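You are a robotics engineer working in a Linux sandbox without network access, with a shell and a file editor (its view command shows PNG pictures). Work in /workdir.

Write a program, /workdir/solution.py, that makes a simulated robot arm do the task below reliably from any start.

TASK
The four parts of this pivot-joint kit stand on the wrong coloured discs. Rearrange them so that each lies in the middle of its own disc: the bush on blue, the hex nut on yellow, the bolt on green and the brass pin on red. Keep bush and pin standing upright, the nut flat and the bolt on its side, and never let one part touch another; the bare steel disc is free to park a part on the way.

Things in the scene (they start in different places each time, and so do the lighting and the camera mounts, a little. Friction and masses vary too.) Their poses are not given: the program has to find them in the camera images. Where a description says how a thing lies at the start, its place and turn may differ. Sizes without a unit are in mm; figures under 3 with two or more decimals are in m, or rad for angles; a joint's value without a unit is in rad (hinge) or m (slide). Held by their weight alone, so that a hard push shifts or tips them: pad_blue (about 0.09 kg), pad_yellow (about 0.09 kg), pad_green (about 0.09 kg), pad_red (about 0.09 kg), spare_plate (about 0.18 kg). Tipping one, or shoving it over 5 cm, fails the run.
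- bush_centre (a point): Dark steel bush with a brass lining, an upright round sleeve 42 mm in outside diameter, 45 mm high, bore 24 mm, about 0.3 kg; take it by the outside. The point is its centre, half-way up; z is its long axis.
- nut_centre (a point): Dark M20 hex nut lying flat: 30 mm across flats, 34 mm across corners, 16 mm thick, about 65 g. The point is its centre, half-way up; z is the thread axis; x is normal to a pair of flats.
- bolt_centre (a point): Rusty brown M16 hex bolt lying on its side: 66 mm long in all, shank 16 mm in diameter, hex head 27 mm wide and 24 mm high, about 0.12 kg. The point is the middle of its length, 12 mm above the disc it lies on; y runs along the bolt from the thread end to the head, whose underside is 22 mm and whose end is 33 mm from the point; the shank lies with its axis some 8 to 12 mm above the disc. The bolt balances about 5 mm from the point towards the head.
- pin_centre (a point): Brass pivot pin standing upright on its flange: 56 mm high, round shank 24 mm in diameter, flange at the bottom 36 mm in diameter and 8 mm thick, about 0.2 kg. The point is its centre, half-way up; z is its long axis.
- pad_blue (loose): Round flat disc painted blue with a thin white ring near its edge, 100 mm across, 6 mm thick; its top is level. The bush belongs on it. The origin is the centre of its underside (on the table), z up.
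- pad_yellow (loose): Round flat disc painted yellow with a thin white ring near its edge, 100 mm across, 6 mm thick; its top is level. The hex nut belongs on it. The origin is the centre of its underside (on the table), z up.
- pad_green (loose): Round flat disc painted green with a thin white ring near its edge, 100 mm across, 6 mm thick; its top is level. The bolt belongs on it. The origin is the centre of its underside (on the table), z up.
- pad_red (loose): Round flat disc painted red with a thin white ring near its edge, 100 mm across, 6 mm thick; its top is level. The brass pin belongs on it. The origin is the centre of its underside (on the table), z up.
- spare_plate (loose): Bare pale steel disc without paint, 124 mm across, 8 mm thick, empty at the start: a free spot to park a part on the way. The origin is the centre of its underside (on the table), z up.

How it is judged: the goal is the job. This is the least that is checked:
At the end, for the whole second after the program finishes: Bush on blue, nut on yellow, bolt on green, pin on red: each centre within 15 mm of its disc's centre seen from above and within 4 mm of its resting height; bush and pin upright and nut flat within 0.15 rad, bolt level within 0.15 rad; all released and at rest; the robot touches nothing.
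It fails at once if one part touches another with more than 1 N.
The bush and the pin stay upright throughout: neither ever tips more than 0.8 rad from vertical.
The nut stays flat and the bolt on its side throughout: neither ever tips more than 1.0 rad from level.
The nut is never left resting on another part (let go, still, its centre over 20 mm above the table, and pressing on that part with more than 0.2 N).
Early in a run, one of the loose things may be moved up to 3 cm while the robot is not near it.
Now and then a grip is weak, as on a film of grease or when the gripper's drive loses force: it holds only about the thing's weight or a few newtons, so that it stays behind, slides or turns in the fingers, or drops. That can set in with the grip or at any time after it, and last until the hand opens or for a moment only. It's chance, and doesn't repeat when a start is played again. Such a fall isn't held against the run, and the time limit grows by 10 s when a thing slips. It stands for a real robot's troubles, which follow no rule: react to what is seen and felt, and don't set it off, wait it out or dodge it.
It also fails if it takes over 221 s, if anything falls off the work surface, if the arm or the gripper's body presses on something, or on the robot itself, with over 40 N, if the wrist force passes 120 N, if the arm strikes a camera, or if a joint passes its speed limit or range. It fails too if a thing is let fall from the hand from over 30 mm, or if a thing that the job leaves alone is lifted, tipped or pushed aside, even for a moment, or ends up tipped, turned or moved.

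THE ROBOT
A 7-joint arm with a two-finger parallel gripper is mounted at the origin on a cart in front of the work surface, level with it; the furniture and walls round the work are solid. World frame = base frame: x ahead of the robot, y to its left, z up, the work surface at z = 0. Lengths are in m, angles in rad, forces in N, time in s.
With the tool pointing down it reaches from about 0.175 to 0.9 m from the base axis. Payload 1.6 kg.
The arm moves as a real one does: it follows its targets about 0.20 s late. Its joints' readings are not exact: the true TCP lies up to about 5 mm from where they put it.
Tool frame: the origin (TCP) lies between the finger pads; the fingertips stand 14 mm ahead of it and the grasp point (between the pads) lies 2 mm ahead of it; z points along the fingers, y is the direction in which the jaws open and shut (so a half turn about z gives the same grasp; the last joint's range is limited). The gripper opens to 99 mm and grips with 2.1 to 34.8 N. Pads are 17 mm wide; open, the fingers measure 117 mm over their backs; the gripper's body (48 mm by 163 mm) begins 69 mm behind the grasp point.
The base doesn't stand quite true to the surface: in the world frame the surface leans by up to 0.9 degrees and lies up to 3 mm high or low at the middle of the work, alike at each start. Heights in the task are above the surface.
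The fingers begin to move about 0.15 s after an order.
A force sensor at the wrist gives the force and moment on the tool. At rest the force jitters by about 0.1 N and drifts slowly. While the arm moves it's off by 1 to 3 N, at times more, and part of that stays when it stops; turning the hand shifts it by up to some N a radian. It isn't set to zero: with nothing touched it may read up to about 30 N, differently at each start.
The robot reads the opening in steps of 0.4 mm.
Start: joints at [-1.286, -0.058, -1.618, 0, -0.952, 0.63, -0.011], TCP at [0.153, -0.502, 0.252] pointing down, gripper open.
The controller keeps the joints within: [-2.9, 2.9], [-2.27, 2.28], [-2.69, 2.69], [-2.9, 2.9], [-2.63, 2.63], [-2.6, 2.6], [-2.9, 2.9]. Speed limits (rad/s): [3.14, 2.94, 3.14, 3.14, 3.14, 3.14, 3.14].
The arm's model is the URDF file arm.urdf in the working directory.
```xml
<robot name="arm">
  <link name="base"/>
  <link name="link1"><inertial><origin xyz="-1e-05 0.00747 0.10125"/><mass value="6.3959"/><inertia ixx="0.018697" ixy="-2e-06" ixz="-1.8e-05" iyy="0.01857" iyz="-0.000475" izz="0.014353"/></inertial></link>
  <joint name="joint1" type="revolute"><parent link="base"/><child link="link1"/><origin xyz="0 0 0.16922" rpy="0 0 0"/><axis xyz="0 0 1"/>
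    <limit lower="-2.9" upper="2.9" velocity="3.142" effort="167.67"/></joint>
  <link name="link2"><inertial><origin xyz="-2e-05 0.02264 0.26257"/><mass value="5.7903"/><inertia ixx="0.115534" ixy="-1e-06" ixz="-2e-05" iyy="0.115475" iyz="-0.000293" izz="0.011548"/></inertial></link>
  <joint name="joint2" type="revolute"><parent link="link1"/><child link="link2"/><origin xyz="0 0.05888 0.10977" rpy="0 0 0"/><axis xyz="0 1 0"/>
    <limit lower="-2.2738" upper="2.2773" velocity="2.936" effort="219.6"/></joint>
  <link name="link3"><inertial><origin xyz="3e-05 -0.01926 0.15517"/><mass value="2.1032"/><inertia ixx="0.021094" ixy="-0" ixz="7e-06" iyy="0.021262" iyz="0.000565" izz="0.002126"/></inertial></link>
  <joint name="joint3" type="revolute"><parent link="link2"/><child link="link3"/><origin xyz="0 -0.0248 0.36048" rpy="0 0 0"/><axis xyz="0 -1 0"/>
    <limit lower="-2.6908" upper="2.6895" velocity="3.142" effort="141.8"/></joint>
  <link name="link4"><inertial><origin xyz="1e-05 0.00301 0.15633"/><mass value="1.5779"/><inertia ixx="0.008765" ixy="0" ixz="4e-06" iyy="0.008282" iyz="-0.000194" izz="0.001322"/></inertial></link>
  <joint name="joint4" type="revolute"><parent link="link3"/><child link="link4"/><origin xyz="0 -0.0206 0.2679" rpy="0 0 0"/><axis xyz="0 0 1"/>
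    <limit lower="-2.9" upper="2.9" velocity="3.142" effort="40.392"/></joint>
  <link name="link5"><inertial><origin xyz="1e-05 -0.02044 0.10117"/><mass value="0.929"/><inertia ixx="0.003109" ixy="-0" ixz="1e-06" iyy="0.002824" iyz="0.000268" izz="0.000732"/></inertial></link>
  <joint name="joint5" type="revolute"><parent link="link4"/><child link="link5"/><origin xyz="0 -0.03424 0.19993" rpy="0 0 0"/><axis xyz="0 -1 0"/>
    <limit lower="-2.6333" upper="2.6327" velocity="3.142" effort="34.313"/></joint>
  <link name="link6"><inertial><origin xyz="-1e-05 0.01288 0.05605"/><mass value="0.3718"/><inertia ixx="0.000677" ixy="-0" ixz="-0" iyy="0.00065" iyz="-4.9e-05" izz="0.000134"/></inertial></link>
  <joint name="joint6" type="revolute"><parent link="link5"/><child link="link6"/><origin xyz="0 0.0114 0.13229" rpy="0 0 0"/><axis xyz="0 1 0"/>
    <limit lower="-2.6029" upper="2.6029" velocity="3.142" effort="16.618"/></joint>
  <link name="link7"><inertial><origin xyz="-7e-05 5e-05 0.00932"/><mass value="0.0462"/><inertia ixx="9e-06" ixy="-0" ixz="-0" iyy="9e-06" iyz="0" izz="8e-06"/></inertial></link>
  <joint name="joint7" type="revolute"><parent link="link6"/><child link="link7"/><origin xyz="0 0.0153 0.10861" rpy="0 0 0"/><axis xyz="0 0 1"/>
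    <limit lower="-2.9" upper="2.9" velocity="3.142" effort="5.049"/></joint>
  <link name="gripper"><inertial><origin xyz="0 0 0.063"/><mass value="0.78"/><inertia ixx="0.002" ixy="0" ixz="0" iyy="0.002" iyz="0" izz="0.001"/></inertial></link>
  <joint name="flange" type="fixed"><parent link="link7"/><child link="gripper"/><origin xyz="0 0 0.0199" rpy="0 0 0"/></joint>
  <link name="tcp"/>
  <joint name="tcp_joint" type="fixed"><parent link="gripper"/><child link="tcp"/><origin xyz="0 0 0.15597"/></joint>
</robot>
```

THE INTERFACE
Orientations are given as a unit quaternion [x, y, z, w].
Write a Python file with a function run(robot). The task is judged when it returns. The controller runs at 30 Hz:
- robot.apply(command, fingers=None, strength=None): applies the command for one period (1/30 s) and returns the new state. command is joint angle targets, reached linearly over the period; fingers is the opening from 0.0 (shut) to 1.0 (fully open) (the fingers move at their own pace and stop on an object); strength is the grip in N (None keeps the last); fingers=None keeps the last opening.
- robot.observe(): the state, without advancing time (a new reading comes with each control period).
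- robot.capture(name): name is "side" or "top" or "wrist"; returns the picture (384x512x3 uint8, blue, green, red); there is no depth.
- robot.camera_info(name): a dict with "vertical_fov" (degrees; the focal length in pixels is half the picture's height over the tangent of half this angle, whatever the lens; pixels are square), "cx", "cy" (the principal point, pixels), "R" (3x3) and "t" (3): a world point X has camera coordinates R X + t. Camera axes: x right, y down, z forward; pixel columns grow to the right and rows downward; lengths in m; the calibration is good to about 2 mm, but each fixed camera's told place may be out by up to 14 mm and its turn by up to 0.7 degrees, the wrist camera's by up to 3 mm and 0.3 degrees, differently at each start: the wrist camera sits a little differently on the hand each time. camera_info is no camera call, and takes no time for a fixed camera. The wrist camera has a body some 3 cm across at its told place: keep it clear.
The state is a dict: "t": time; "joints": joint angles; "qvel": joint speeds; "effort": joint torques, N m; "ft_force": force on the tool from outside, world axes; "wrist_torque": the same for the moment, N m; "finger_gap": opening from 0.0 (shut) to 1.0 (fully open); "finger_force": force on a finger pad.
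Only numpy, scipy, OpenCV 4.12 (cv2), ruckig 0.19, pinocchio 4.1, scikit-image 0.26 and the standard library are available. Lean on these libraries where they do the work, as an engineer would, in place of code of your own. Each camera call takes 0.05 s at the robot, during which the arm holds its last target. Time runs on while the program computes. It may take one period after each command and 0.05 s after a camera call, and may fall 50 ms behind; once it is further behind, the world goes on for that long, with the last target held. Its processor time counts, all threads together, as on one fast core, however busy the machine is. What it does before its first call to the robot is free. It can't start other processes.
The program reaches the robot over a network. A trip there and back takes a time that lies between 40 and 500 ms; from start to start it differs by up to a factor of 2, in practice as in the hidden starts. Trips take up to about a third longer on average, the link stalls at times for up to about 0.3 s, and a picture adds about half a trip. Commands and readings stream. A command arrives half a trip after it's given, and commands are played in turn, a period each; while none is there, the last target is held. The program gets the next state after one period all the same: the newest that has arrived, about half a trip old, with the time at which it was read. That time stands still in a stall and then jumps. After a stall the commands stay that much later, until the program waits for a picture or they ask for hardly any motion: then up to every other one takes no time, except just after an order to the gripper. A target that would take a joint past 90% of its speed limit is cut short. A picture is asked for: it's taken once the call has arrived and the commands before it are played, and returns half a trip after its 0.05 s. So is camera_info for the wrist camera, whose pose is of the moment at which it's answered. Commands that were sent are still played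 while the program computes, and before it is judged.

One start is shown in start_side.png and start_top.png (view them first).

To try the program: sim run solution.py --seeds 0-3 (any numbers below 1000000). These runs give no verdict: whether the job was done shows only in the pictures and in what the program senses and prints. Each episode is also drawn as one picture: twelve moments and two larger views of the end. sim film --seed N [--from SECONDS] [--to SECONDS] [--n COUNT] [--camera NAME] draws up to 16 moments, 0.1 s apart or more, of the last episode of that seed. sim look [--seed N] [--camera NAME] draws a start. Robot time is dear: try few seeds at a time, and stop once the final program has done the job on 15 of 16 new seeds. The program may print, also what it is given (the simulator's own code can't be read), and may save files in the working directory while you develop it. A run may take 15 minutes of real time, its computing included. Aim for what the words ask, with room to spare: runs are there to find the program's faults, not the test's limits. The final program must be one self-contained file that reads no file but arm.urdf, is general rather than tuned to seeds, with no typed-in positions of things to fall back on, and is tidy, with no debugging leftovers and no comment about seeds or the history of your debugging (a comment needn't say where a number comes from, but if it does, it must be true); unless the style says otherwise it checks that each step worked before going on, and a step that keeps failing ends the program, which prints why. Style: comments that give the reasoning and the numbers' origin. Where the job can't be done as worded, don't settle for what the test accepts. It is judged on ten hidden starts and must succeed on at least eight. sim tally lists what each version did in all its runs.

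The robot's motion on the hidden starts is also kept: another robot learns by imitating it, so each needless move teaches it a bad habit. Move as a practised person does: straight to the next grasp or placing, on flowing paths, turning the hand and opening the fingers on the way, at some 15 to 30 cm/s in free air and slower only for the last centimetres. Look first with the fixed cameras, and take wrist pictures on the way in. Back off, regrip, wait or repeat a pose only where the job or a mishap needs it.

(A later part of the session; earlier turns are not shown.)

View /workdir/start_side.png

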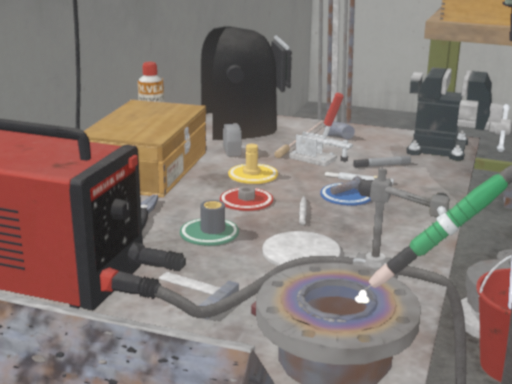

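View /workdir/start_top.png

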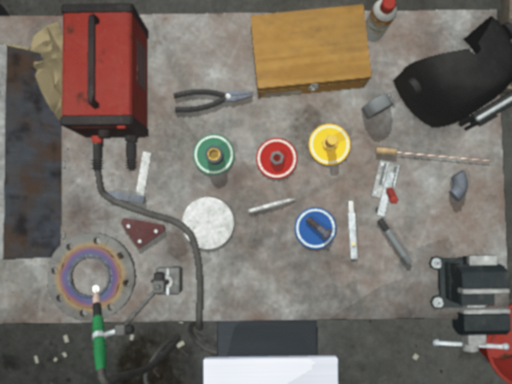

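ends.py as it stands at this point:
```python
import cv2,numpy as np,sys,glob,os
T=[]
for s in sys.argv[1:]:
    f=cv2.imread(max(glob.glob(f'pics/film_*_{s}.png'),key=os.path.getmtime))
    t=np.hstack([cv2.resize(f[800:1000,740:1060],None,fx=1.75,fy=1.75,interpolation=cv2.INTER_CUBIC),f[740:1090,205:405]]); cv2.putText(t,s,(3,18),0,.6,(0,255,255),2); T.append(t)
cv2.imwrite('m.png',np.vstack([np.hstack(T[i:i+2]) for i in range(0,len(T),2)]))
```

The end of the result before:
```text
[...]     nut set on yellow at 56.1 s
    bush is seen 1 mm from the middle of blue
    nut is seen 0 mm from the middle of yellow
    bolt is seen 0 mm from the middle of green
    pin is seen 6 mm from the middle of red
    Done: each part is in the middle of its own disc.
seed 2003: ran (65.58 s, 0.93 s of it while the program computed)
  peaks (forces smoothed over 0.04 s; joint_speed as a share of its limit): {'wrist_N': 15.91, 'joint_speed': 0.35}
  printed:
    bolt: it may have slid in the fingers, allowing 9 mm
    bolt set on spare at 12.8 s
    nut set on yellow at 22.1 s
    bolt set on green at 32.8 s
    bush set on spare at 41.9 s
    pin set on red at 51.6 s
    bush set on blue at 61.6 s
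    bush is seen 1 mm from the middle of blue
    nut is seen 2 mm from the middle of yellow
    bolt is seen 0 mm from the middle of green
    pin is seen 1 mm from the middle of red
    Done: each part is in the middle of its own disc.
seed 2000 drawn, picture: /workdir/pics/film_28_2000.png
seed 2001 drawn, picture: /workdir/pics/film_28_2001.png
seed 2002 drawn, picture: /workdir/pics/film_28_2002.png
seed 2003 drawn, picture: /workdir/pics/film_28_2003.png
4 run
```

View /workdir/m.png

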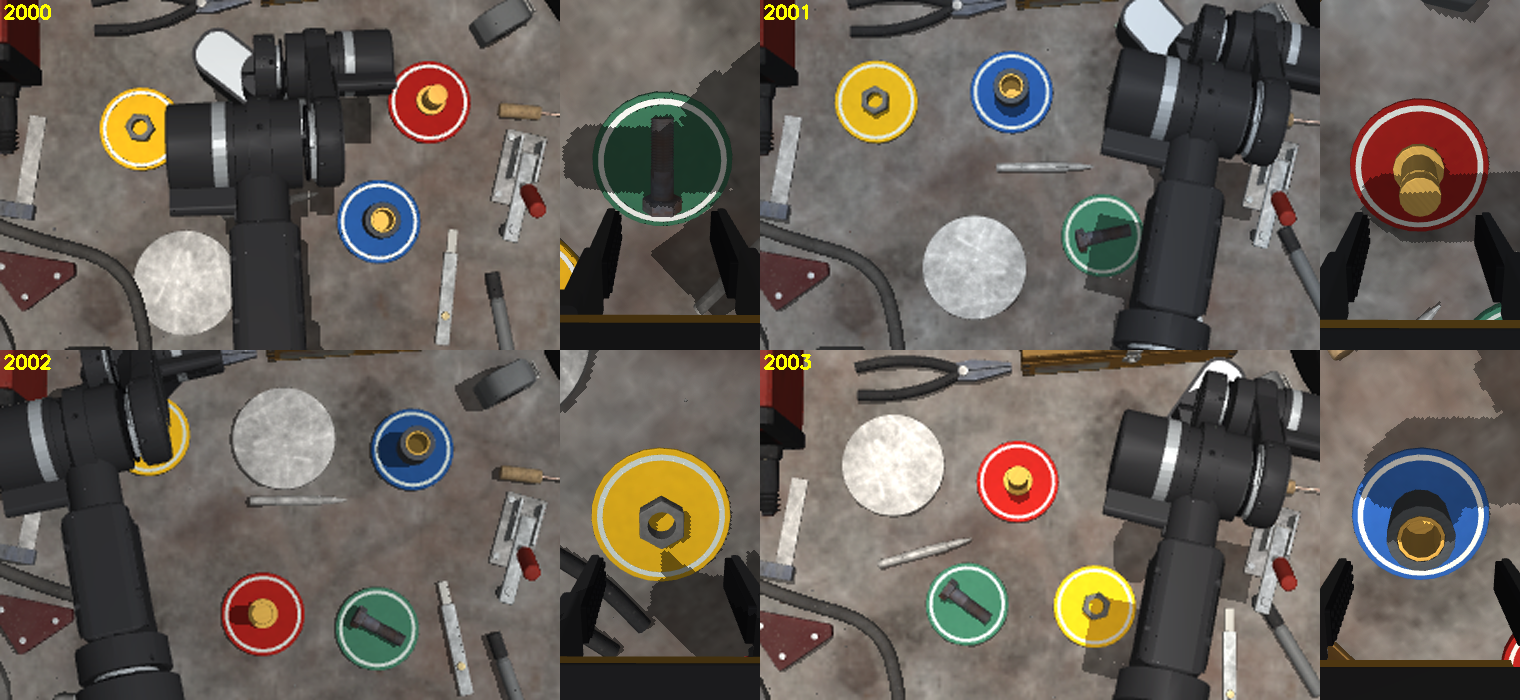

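```bash
cd /workdir; sim run solution.py --seeds 2004-2009 | tee -a d/final.txt | grep -v " set on \|drawn"; python ends.py $(seq 2004 2009)
```

View /workdir/m.png

```text
seed 2004: ran (64.96 s, 0.97 s of it while the program computed)
  peaks (forces smoothed over 0.04 s; joint_speed as a share of its limit): {'wrist_N': 12.63, 'joint_speed': 0.28}
  printed:
    bush is seen 1 mm from the middle of blue
    nut is seen 2 mm from the middle of yellow
    bolt is seen 0 mm from the middle of green
    pin is seen 2 mm from the middle of red
    Done: each part is in the middle of its own disc.
seed 2005: ran (54.91 s, 0.57 s of it while the program computed)
  peaks (forces smoothed over 0.04 s; joint_speed as a share of its limit): {'wrist_N': 9.91, 'joint_speed': 0.24}
  printed:
    bush is hidden by the arm, but was aimed at the middle of blue and felt to land
    nut is seen 0 mm from the middle of yellow
    bolt is seen 1 mm from the middle of green
    pin is seen 1 mm from the middle of red
    Done: each part is in the middle of its own disc.
seed 2006: ran (54.22 s, 0.8 s of it while the program computed)
  peaks (forces smoothed over 0.04 s; joint_speed as a share of its limit): {'wrist_N': 9.96, 'joint_speed': 0.4}
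  printed:
    bush is seen 1 mm from the middle of blue
    nut is seen 1 mm from the middle of yellow
    bolt is seen 0 mm from the middle of green
    pin is seen 2 mm from the middle of red
    Done: each part is in the middle of its own disc.
seed 2007: ran (72.45 s, 0.94 s of it while the program computed)
  peaks (forces smoothed over 0.04 s; joint_speed as a share of its limit): {'wrist_N': 10.13, 'joint_speed': 0.27}
  printed:
    bush: the grip feels weak (10 N), gripping afresh
    bush at 20.1 s: it slipped from the fingers
    bush is seen 1 mm from the middle of blue
    nut is seen 1 mm from the middle of yellow
    bolt is seen 2 mm from the middle of green
    pin is hidden by the arm, but was aimed at the middle of red and felt to land
    Done: each part is in the middle of its own disc.
seed 2008: ran (69.33 s, 0.86 s of it while the program computed)
  peaks (forces smoothed over 0.04 s; joint_speed as a share of its limit): {'wrist_N': 15.84, 'joint_speed': 0.25}
  printed:
    bolt: the grip feels weak (13 N), gripping afresh
    nut: the grip feels weak (4 N), gripping afresh
    bush is seen 2 mm from the middle of blue
    nut is seen 1 mm from the middle of yellow
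    bolt is seen 0 mm from the middle of green
    pin is seen 1 mm from the middle of red
    Done: each part is in the middle of its own disc.
seed 2009: ran (62.95 s, 0.92 s of it while the program computed)
  peaks (forces smoothed over 0.04 s; joint_speed as a share of its limit): {'wrist_N': 14.69, 'joint_speed': 0.56}
  printed:
    bush is seen 2 mm from the middle of blue
    nut is seen 1 mm from the middle of yellow
    bolt is seen 1 mm from the middle of green
    pin is seen 2 mm from the middle of red
    Done: each part is in the middle of its own disc.
6 run
```

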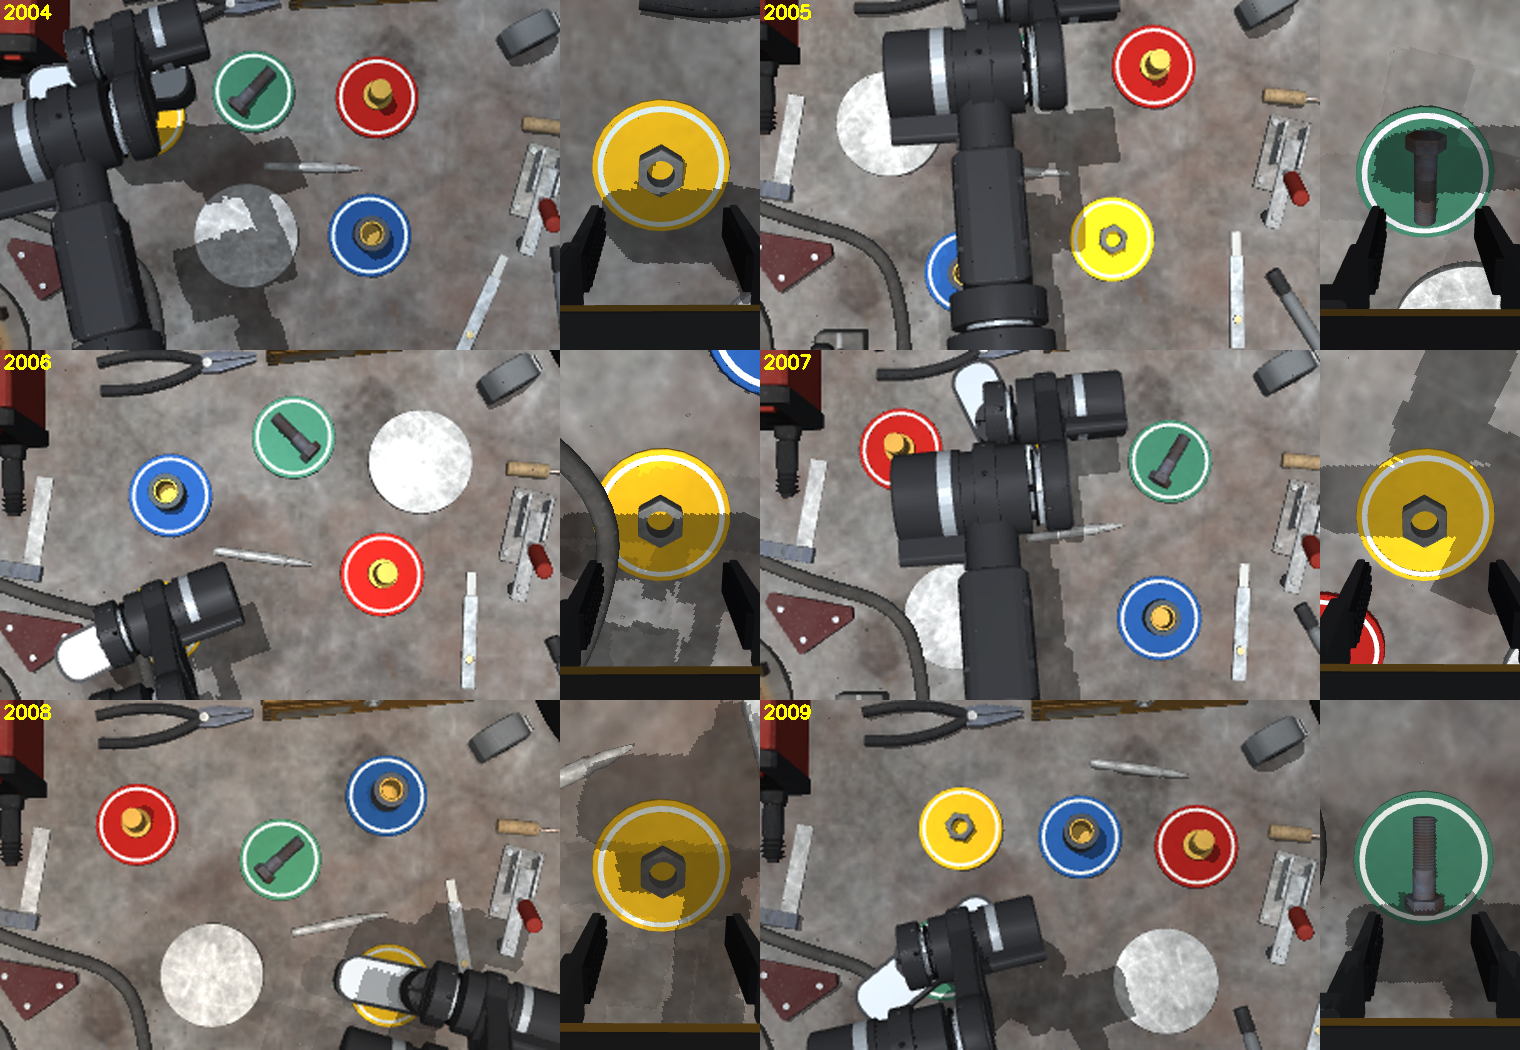

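```bash
cd /workdir; grep -A12 "seed 200[67]:" d/final.txt | grep "seed\| at \|weak"; a=$(sim film --seed 2007 --from 16.4 --to 20.9 --n 16 --camera wrist | awk '{print $2}'); b=$(sim film --seed 2006 --from 49.9 --to 51.1 --n 4 --camera wrist | awk '{print $2}'); python -c "
import cv2,numpy as np
cv2.imwrite('m.png',np.vstack([cv2.imread('$a'),cv2.imread('$b')]))"
```

View /workdir/m.png

```text
seed 2006: ran (54.22 s, 0.8 s of it while the program computed)
    nut set on spare at 12.1 s
    bolt set on green at 22.1 s
    bush set on blue at 31.4 s
    pin set on red at 40.7 s
    nut set on yellow at 50.5 s
seed 2007: ran (72.45 s, 0.94 s of it while the program computed)
    bolt set on spare at 11.7 s
    bush: the grip feels weak (10 N), gripping afresh
    bush at 20.1 s: it slipped from the fingers
    bush set on blue at 29.1 s
    bolt set on green at 39.3 s
    nut set on spare at 49.5 s
    pin set on red at 58.5 s
    nut set on yellow at 68.3 s
```

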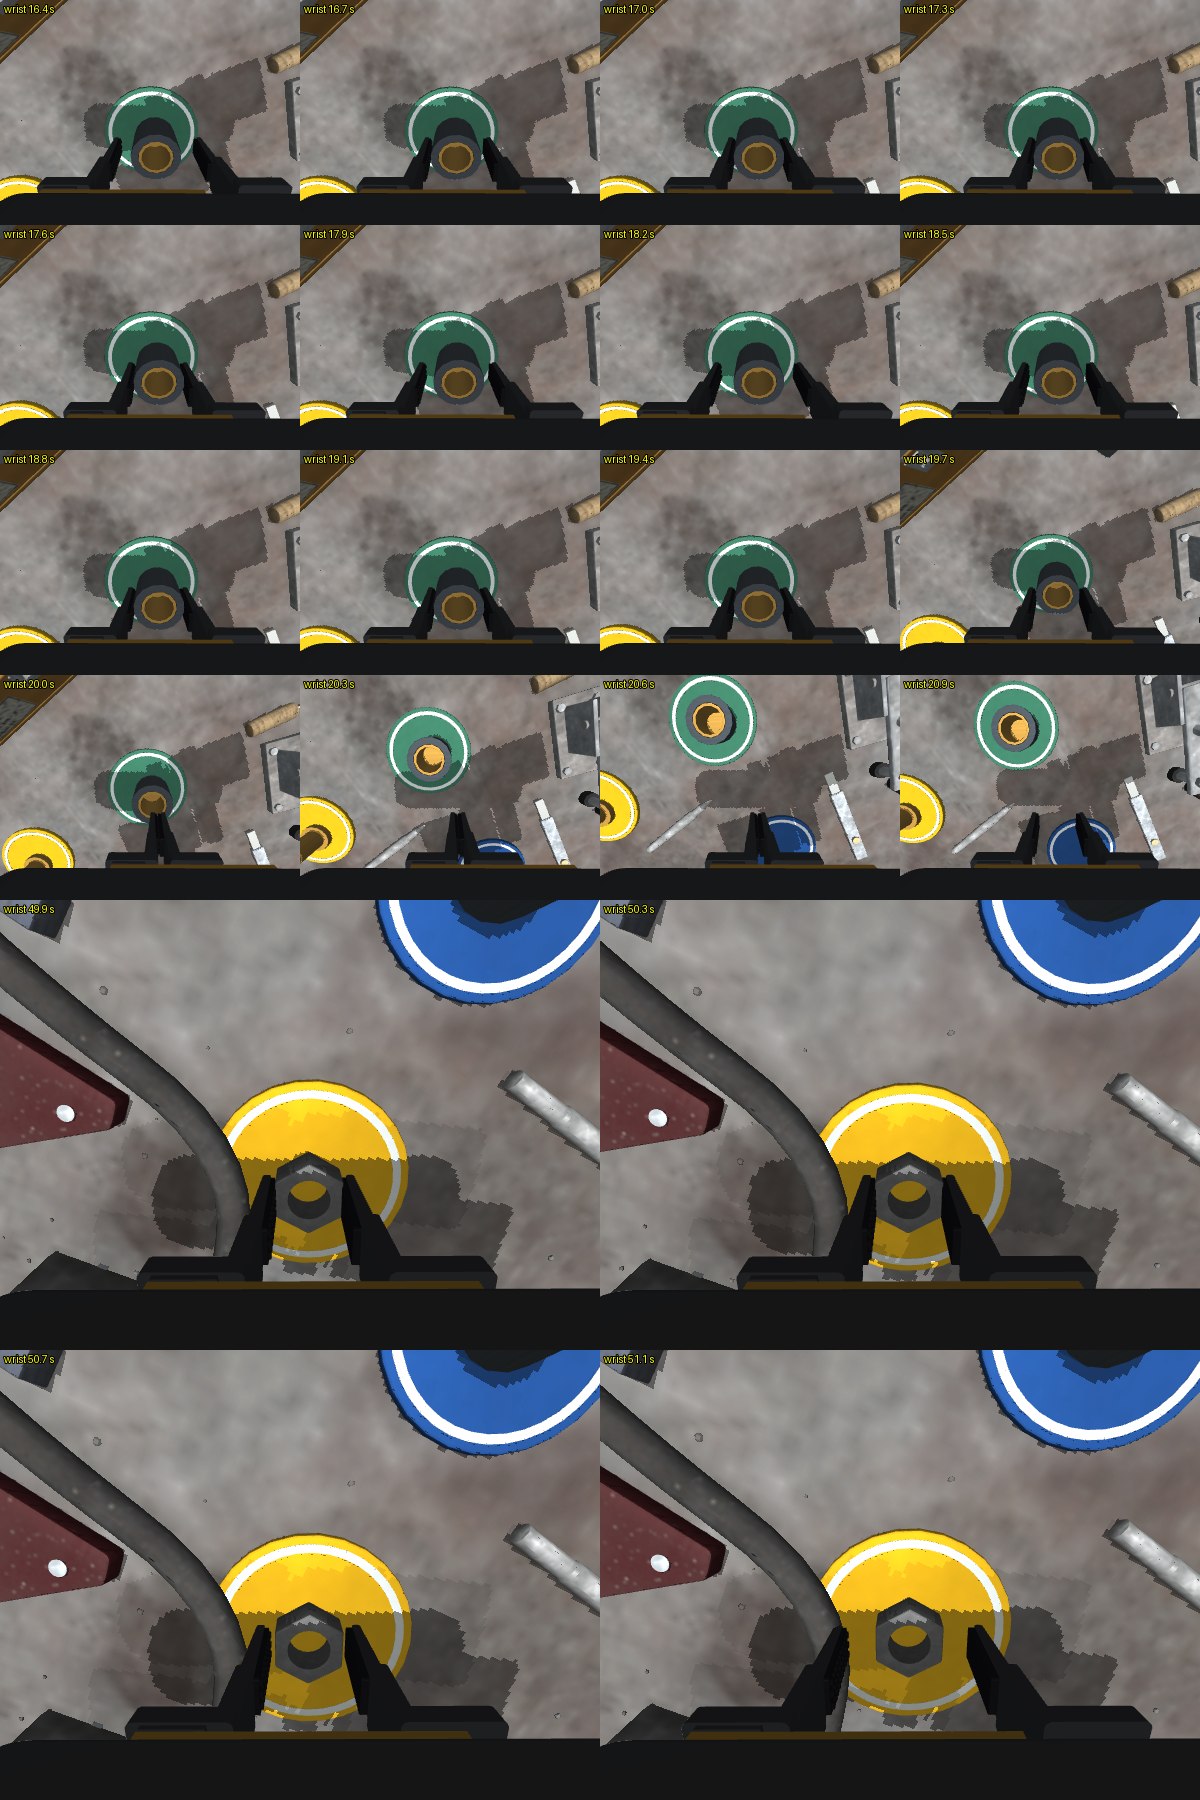

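```bash
cd /workdir; sim run solution.py --seeds 2010-2015 | tee -a d/final.txt | grep -v " set on \|drawn"; python ends.py $(seq 2010 2015); md5sum solution.py; sim tally
```

View /workdir/m.png

```text
seed 2010: ran (57.36 s, 0.78 s of it while the program computed)
  peaks (forces smoothed over 0.04 s; joint_speed as a share of its limit): {'wrist_N': 7.46, 'joint_speed': 0.21}
  printed:
    bush is seen 2 mm from the middle of blue
    nut is seen 1 mm from the middle of yellow
    bolt is seen 2 mm from the middle of green
    pin is seen 2 mm from the middle of red
    Done: each part is in the middle of its own disc.
seed 2011: ran (53.16 s, 0.62 s of it while the program computed)
  peaks (forces smoothed over 0.04 s; joint_speed as a share of its limit): {'wrist_N': 9.38, 'joint_speed': 0.29}
  printed:
    bolt: the grip feels weak (4 N), gripping afresh
    nut: the grip feels weak (5 N), gripping afresh
    bush is seen 1 mm from the middle of blue
    nut is seen 2 mm from the middle of yellow
    bolt is seen 1 mm from the middle of green
    pin is seen 2 mm from the middle of red
    Done: each part is in the middle of its own disc.
seed 2012: ran (59.74 s, 0.65 s of it while the program computed)
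  peaks (forces smoothed over 0.04 s; joint_speed as a share of its limit): {'wrist_N': 6.67, 'joint_speed': 0.45}
  printed:
    bush is seen 1 mm from the middle of blue
    nut is seen 2 mm from the middle of yellow
    bolt is seen 2 mm from the middle of green
    pin is seen 1 mm from the middle of red
    Done: each part is in the middle of its own disc.
seed 2013: ran (50.35 s, 0.58 s of it while the program computed)
  peaks (forces smoothed over 0.04 s; joint_speed as a share of its limit): {'wrist_N': 6.41, 'joint_speed': 0.51}
  printed:
    bush is seen 1 mm from the middle of blue
    nut is seen 1 mm from the middle of yellow
    bolt is seen 0 mm from the middle of green
    pin is hidden by the arm, but was aimed at the middle of red and felt to land
    Done: each part is in the middle of its own disc.
seed 2014: ran (50.95 s, 0.88 s of it while the program computed)
  peaks (forces smoothed over 0.04 s; joint_speed as a share of its limit): {'wrist_N': 8.66, 'joint_speed': 0.53}
  printed:
    nut: the grip feels weak (3 N), gripping afresh
    bush is seen 1 mm from the middle of blue
    nut is seen 1 mm from the middle of yellow
    bolt is seen 1 mm from the middle of green
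    pin is hidden by the arm, but was aimed at the middle of red and felt to land
    Done: each part is in the middle of its own disc.
seed 2015: ran (59.66 s, 0.8 s of it while the program computed)
  peaks (forces smoothed over 0.04 s; joint_speed as a share of its limit): {'wrist_N': 19.62, 'joint_speed': 0.36}
  printed:
    bush is seen 2 mm from the middle of blue
    nut is seen 0 mm from the middle of yellow
    bolt is seen 0 mm from the middle of green
    pin is seen 2 mm from the middle of red
    Done: each part is in the middle of its own disc.
6 run
0d31ceb4e84df8ce86262385fc45736f  solution.py
versions 1-1: 1 runs
version 2, collect.py: 1 runs, on seeds 12; peak wrist force 1 N, highest fall 0 mm, largest shift of a thing to be left alone 0 mm
version 3, dev.py: 1 runs, on seeds 0; peak wrist force 11 N, highest fall 0 mm, largest shift of a thing to be left alone 0 mm
version 4, dev.py: 4 runs, on seeds 1-4; peak wrist force 17 N, highest fall 0 mm, largest shift of a thing to be left alone 0 mm
version 5, dev.py: 4 runs, on seeds 4-5,10,12; peak wrist force 42 N, highest fall 0 mm, largest shift of a thing to be left alone 0 mm
version 6, dev.py: 4 runs, on seeds 10,14,21,27; peak wrist force 1 N, highest fall 0 mm, largest shift of a thing to be left alone 0 mm
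version 7, dev.py: 1 runs, on seeds 10; peak wrist force 18 N, highest fall 0 mm, largest shift of a thing to be left alone 0 mm
version 8, dev.py: 1 runs, on seeds 71; peak wrist force 9 N, highest fall 10 mm, largest shift of a thing to be left alone 0 mm
version 9, dev.py: 1 runs, on seeds 58; peak wrist force 34 N, highest fall 0 mm, largest shift of a thing to be left alone 0 mm
version 10, dev.py: 1 runs, on seeds 71; peak wrist force 8 N, highest fall 25 mm, largest shift of a thing to be left alone 0 mm
version 11, dev.py: 1 runs, on seeds 81; peak wrist force 11 N, highest fall 30 mm, largest shift of a thing to be left alone 0 mm
version 12, solution.py: 4 runs, on seeds 1000-1003; peak wrist force 10 N, highest fall 0 mm, largest shift of a thing to be left alone 0 mm
version 13, solution.py as it stands: 16 runs, on seeds 2000-2015; peak wrist force 22 N, highest fall 0 mm, largest shift of a thing to be left alone 12 mm
```

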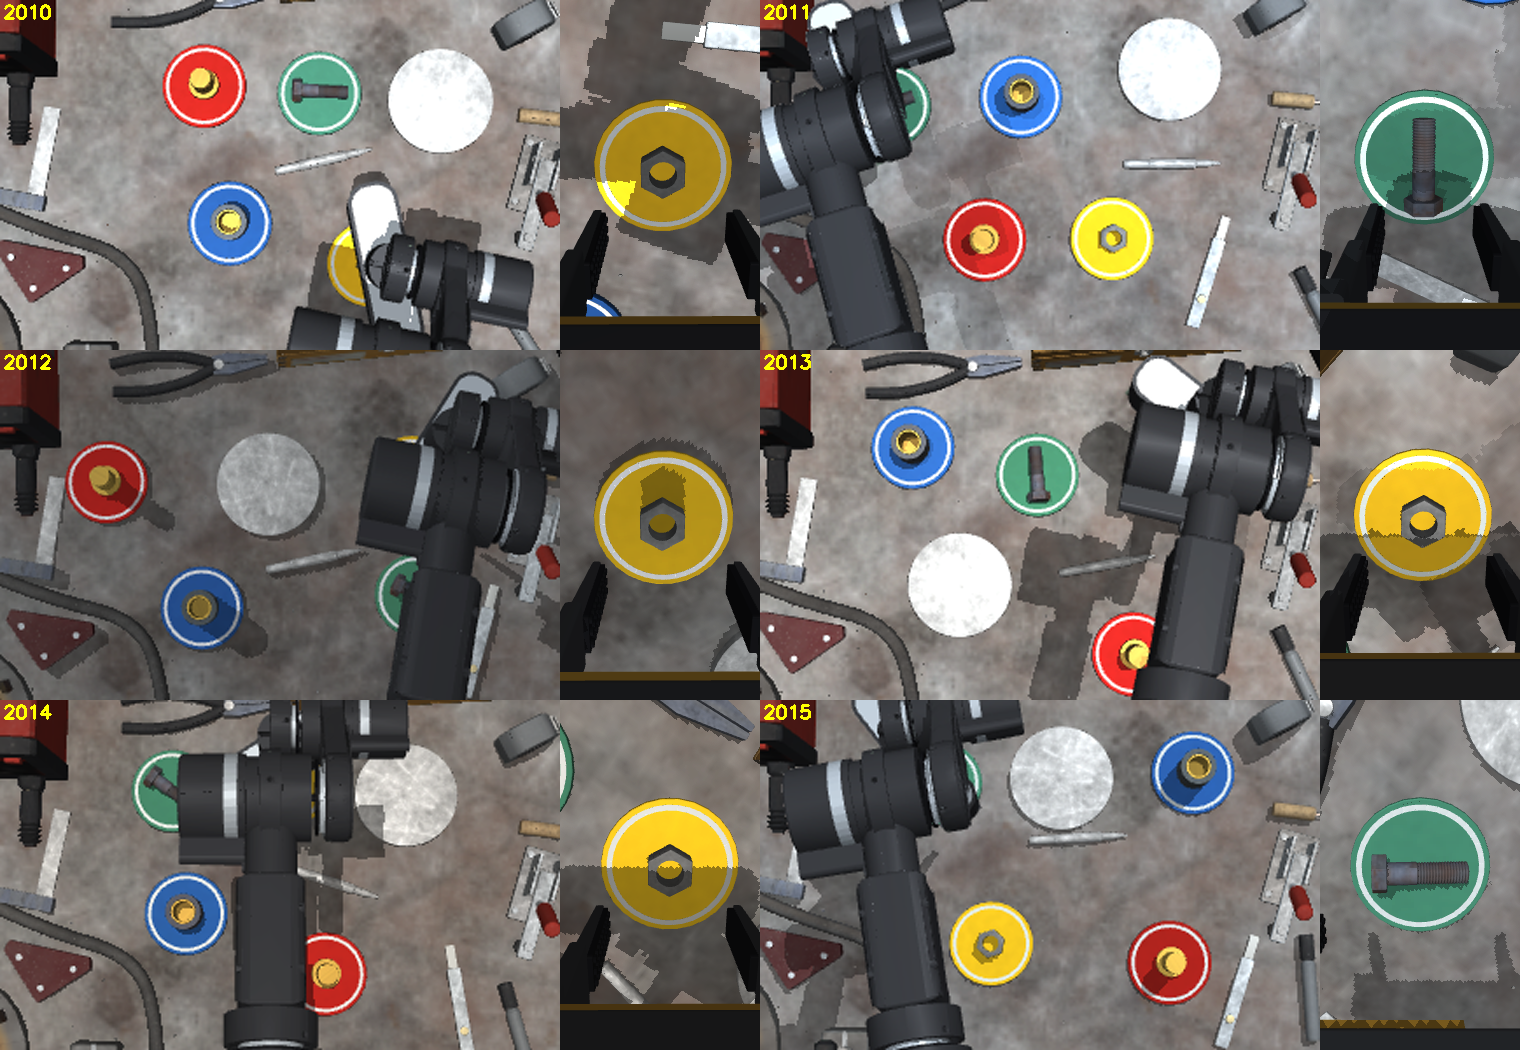

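```bash
cd /workdir; for s in $(seq 2000 2015); do p=$(sim film --seed $s --n 4 --camera top | awk '{print $2}'); cp $p d/f_$s.png; done; python - <<'E'
import cv2,numpy as np
T=[]
for s in range(2000,2016):
    f=cv2.imread(f'd/f_{s}.png'); h,w=f.shape[0]//2,f.shape[1]//2
    a,b=f[:h,:w],f[h:,w:]; d=cv2.convertScaleAbs(cv2.absdiff(a,b),alpha=2)[90:350,120:500].copy(); cv2.putText(d,str(s),(3,16),0,.5,(0,255,255),1); T.append(d)
cv2.imwrite('m.png',np.vstack([np.hstack(T[i:i+4]) for i in range(0,16,4)]))
E
```

View /workdir/m.png

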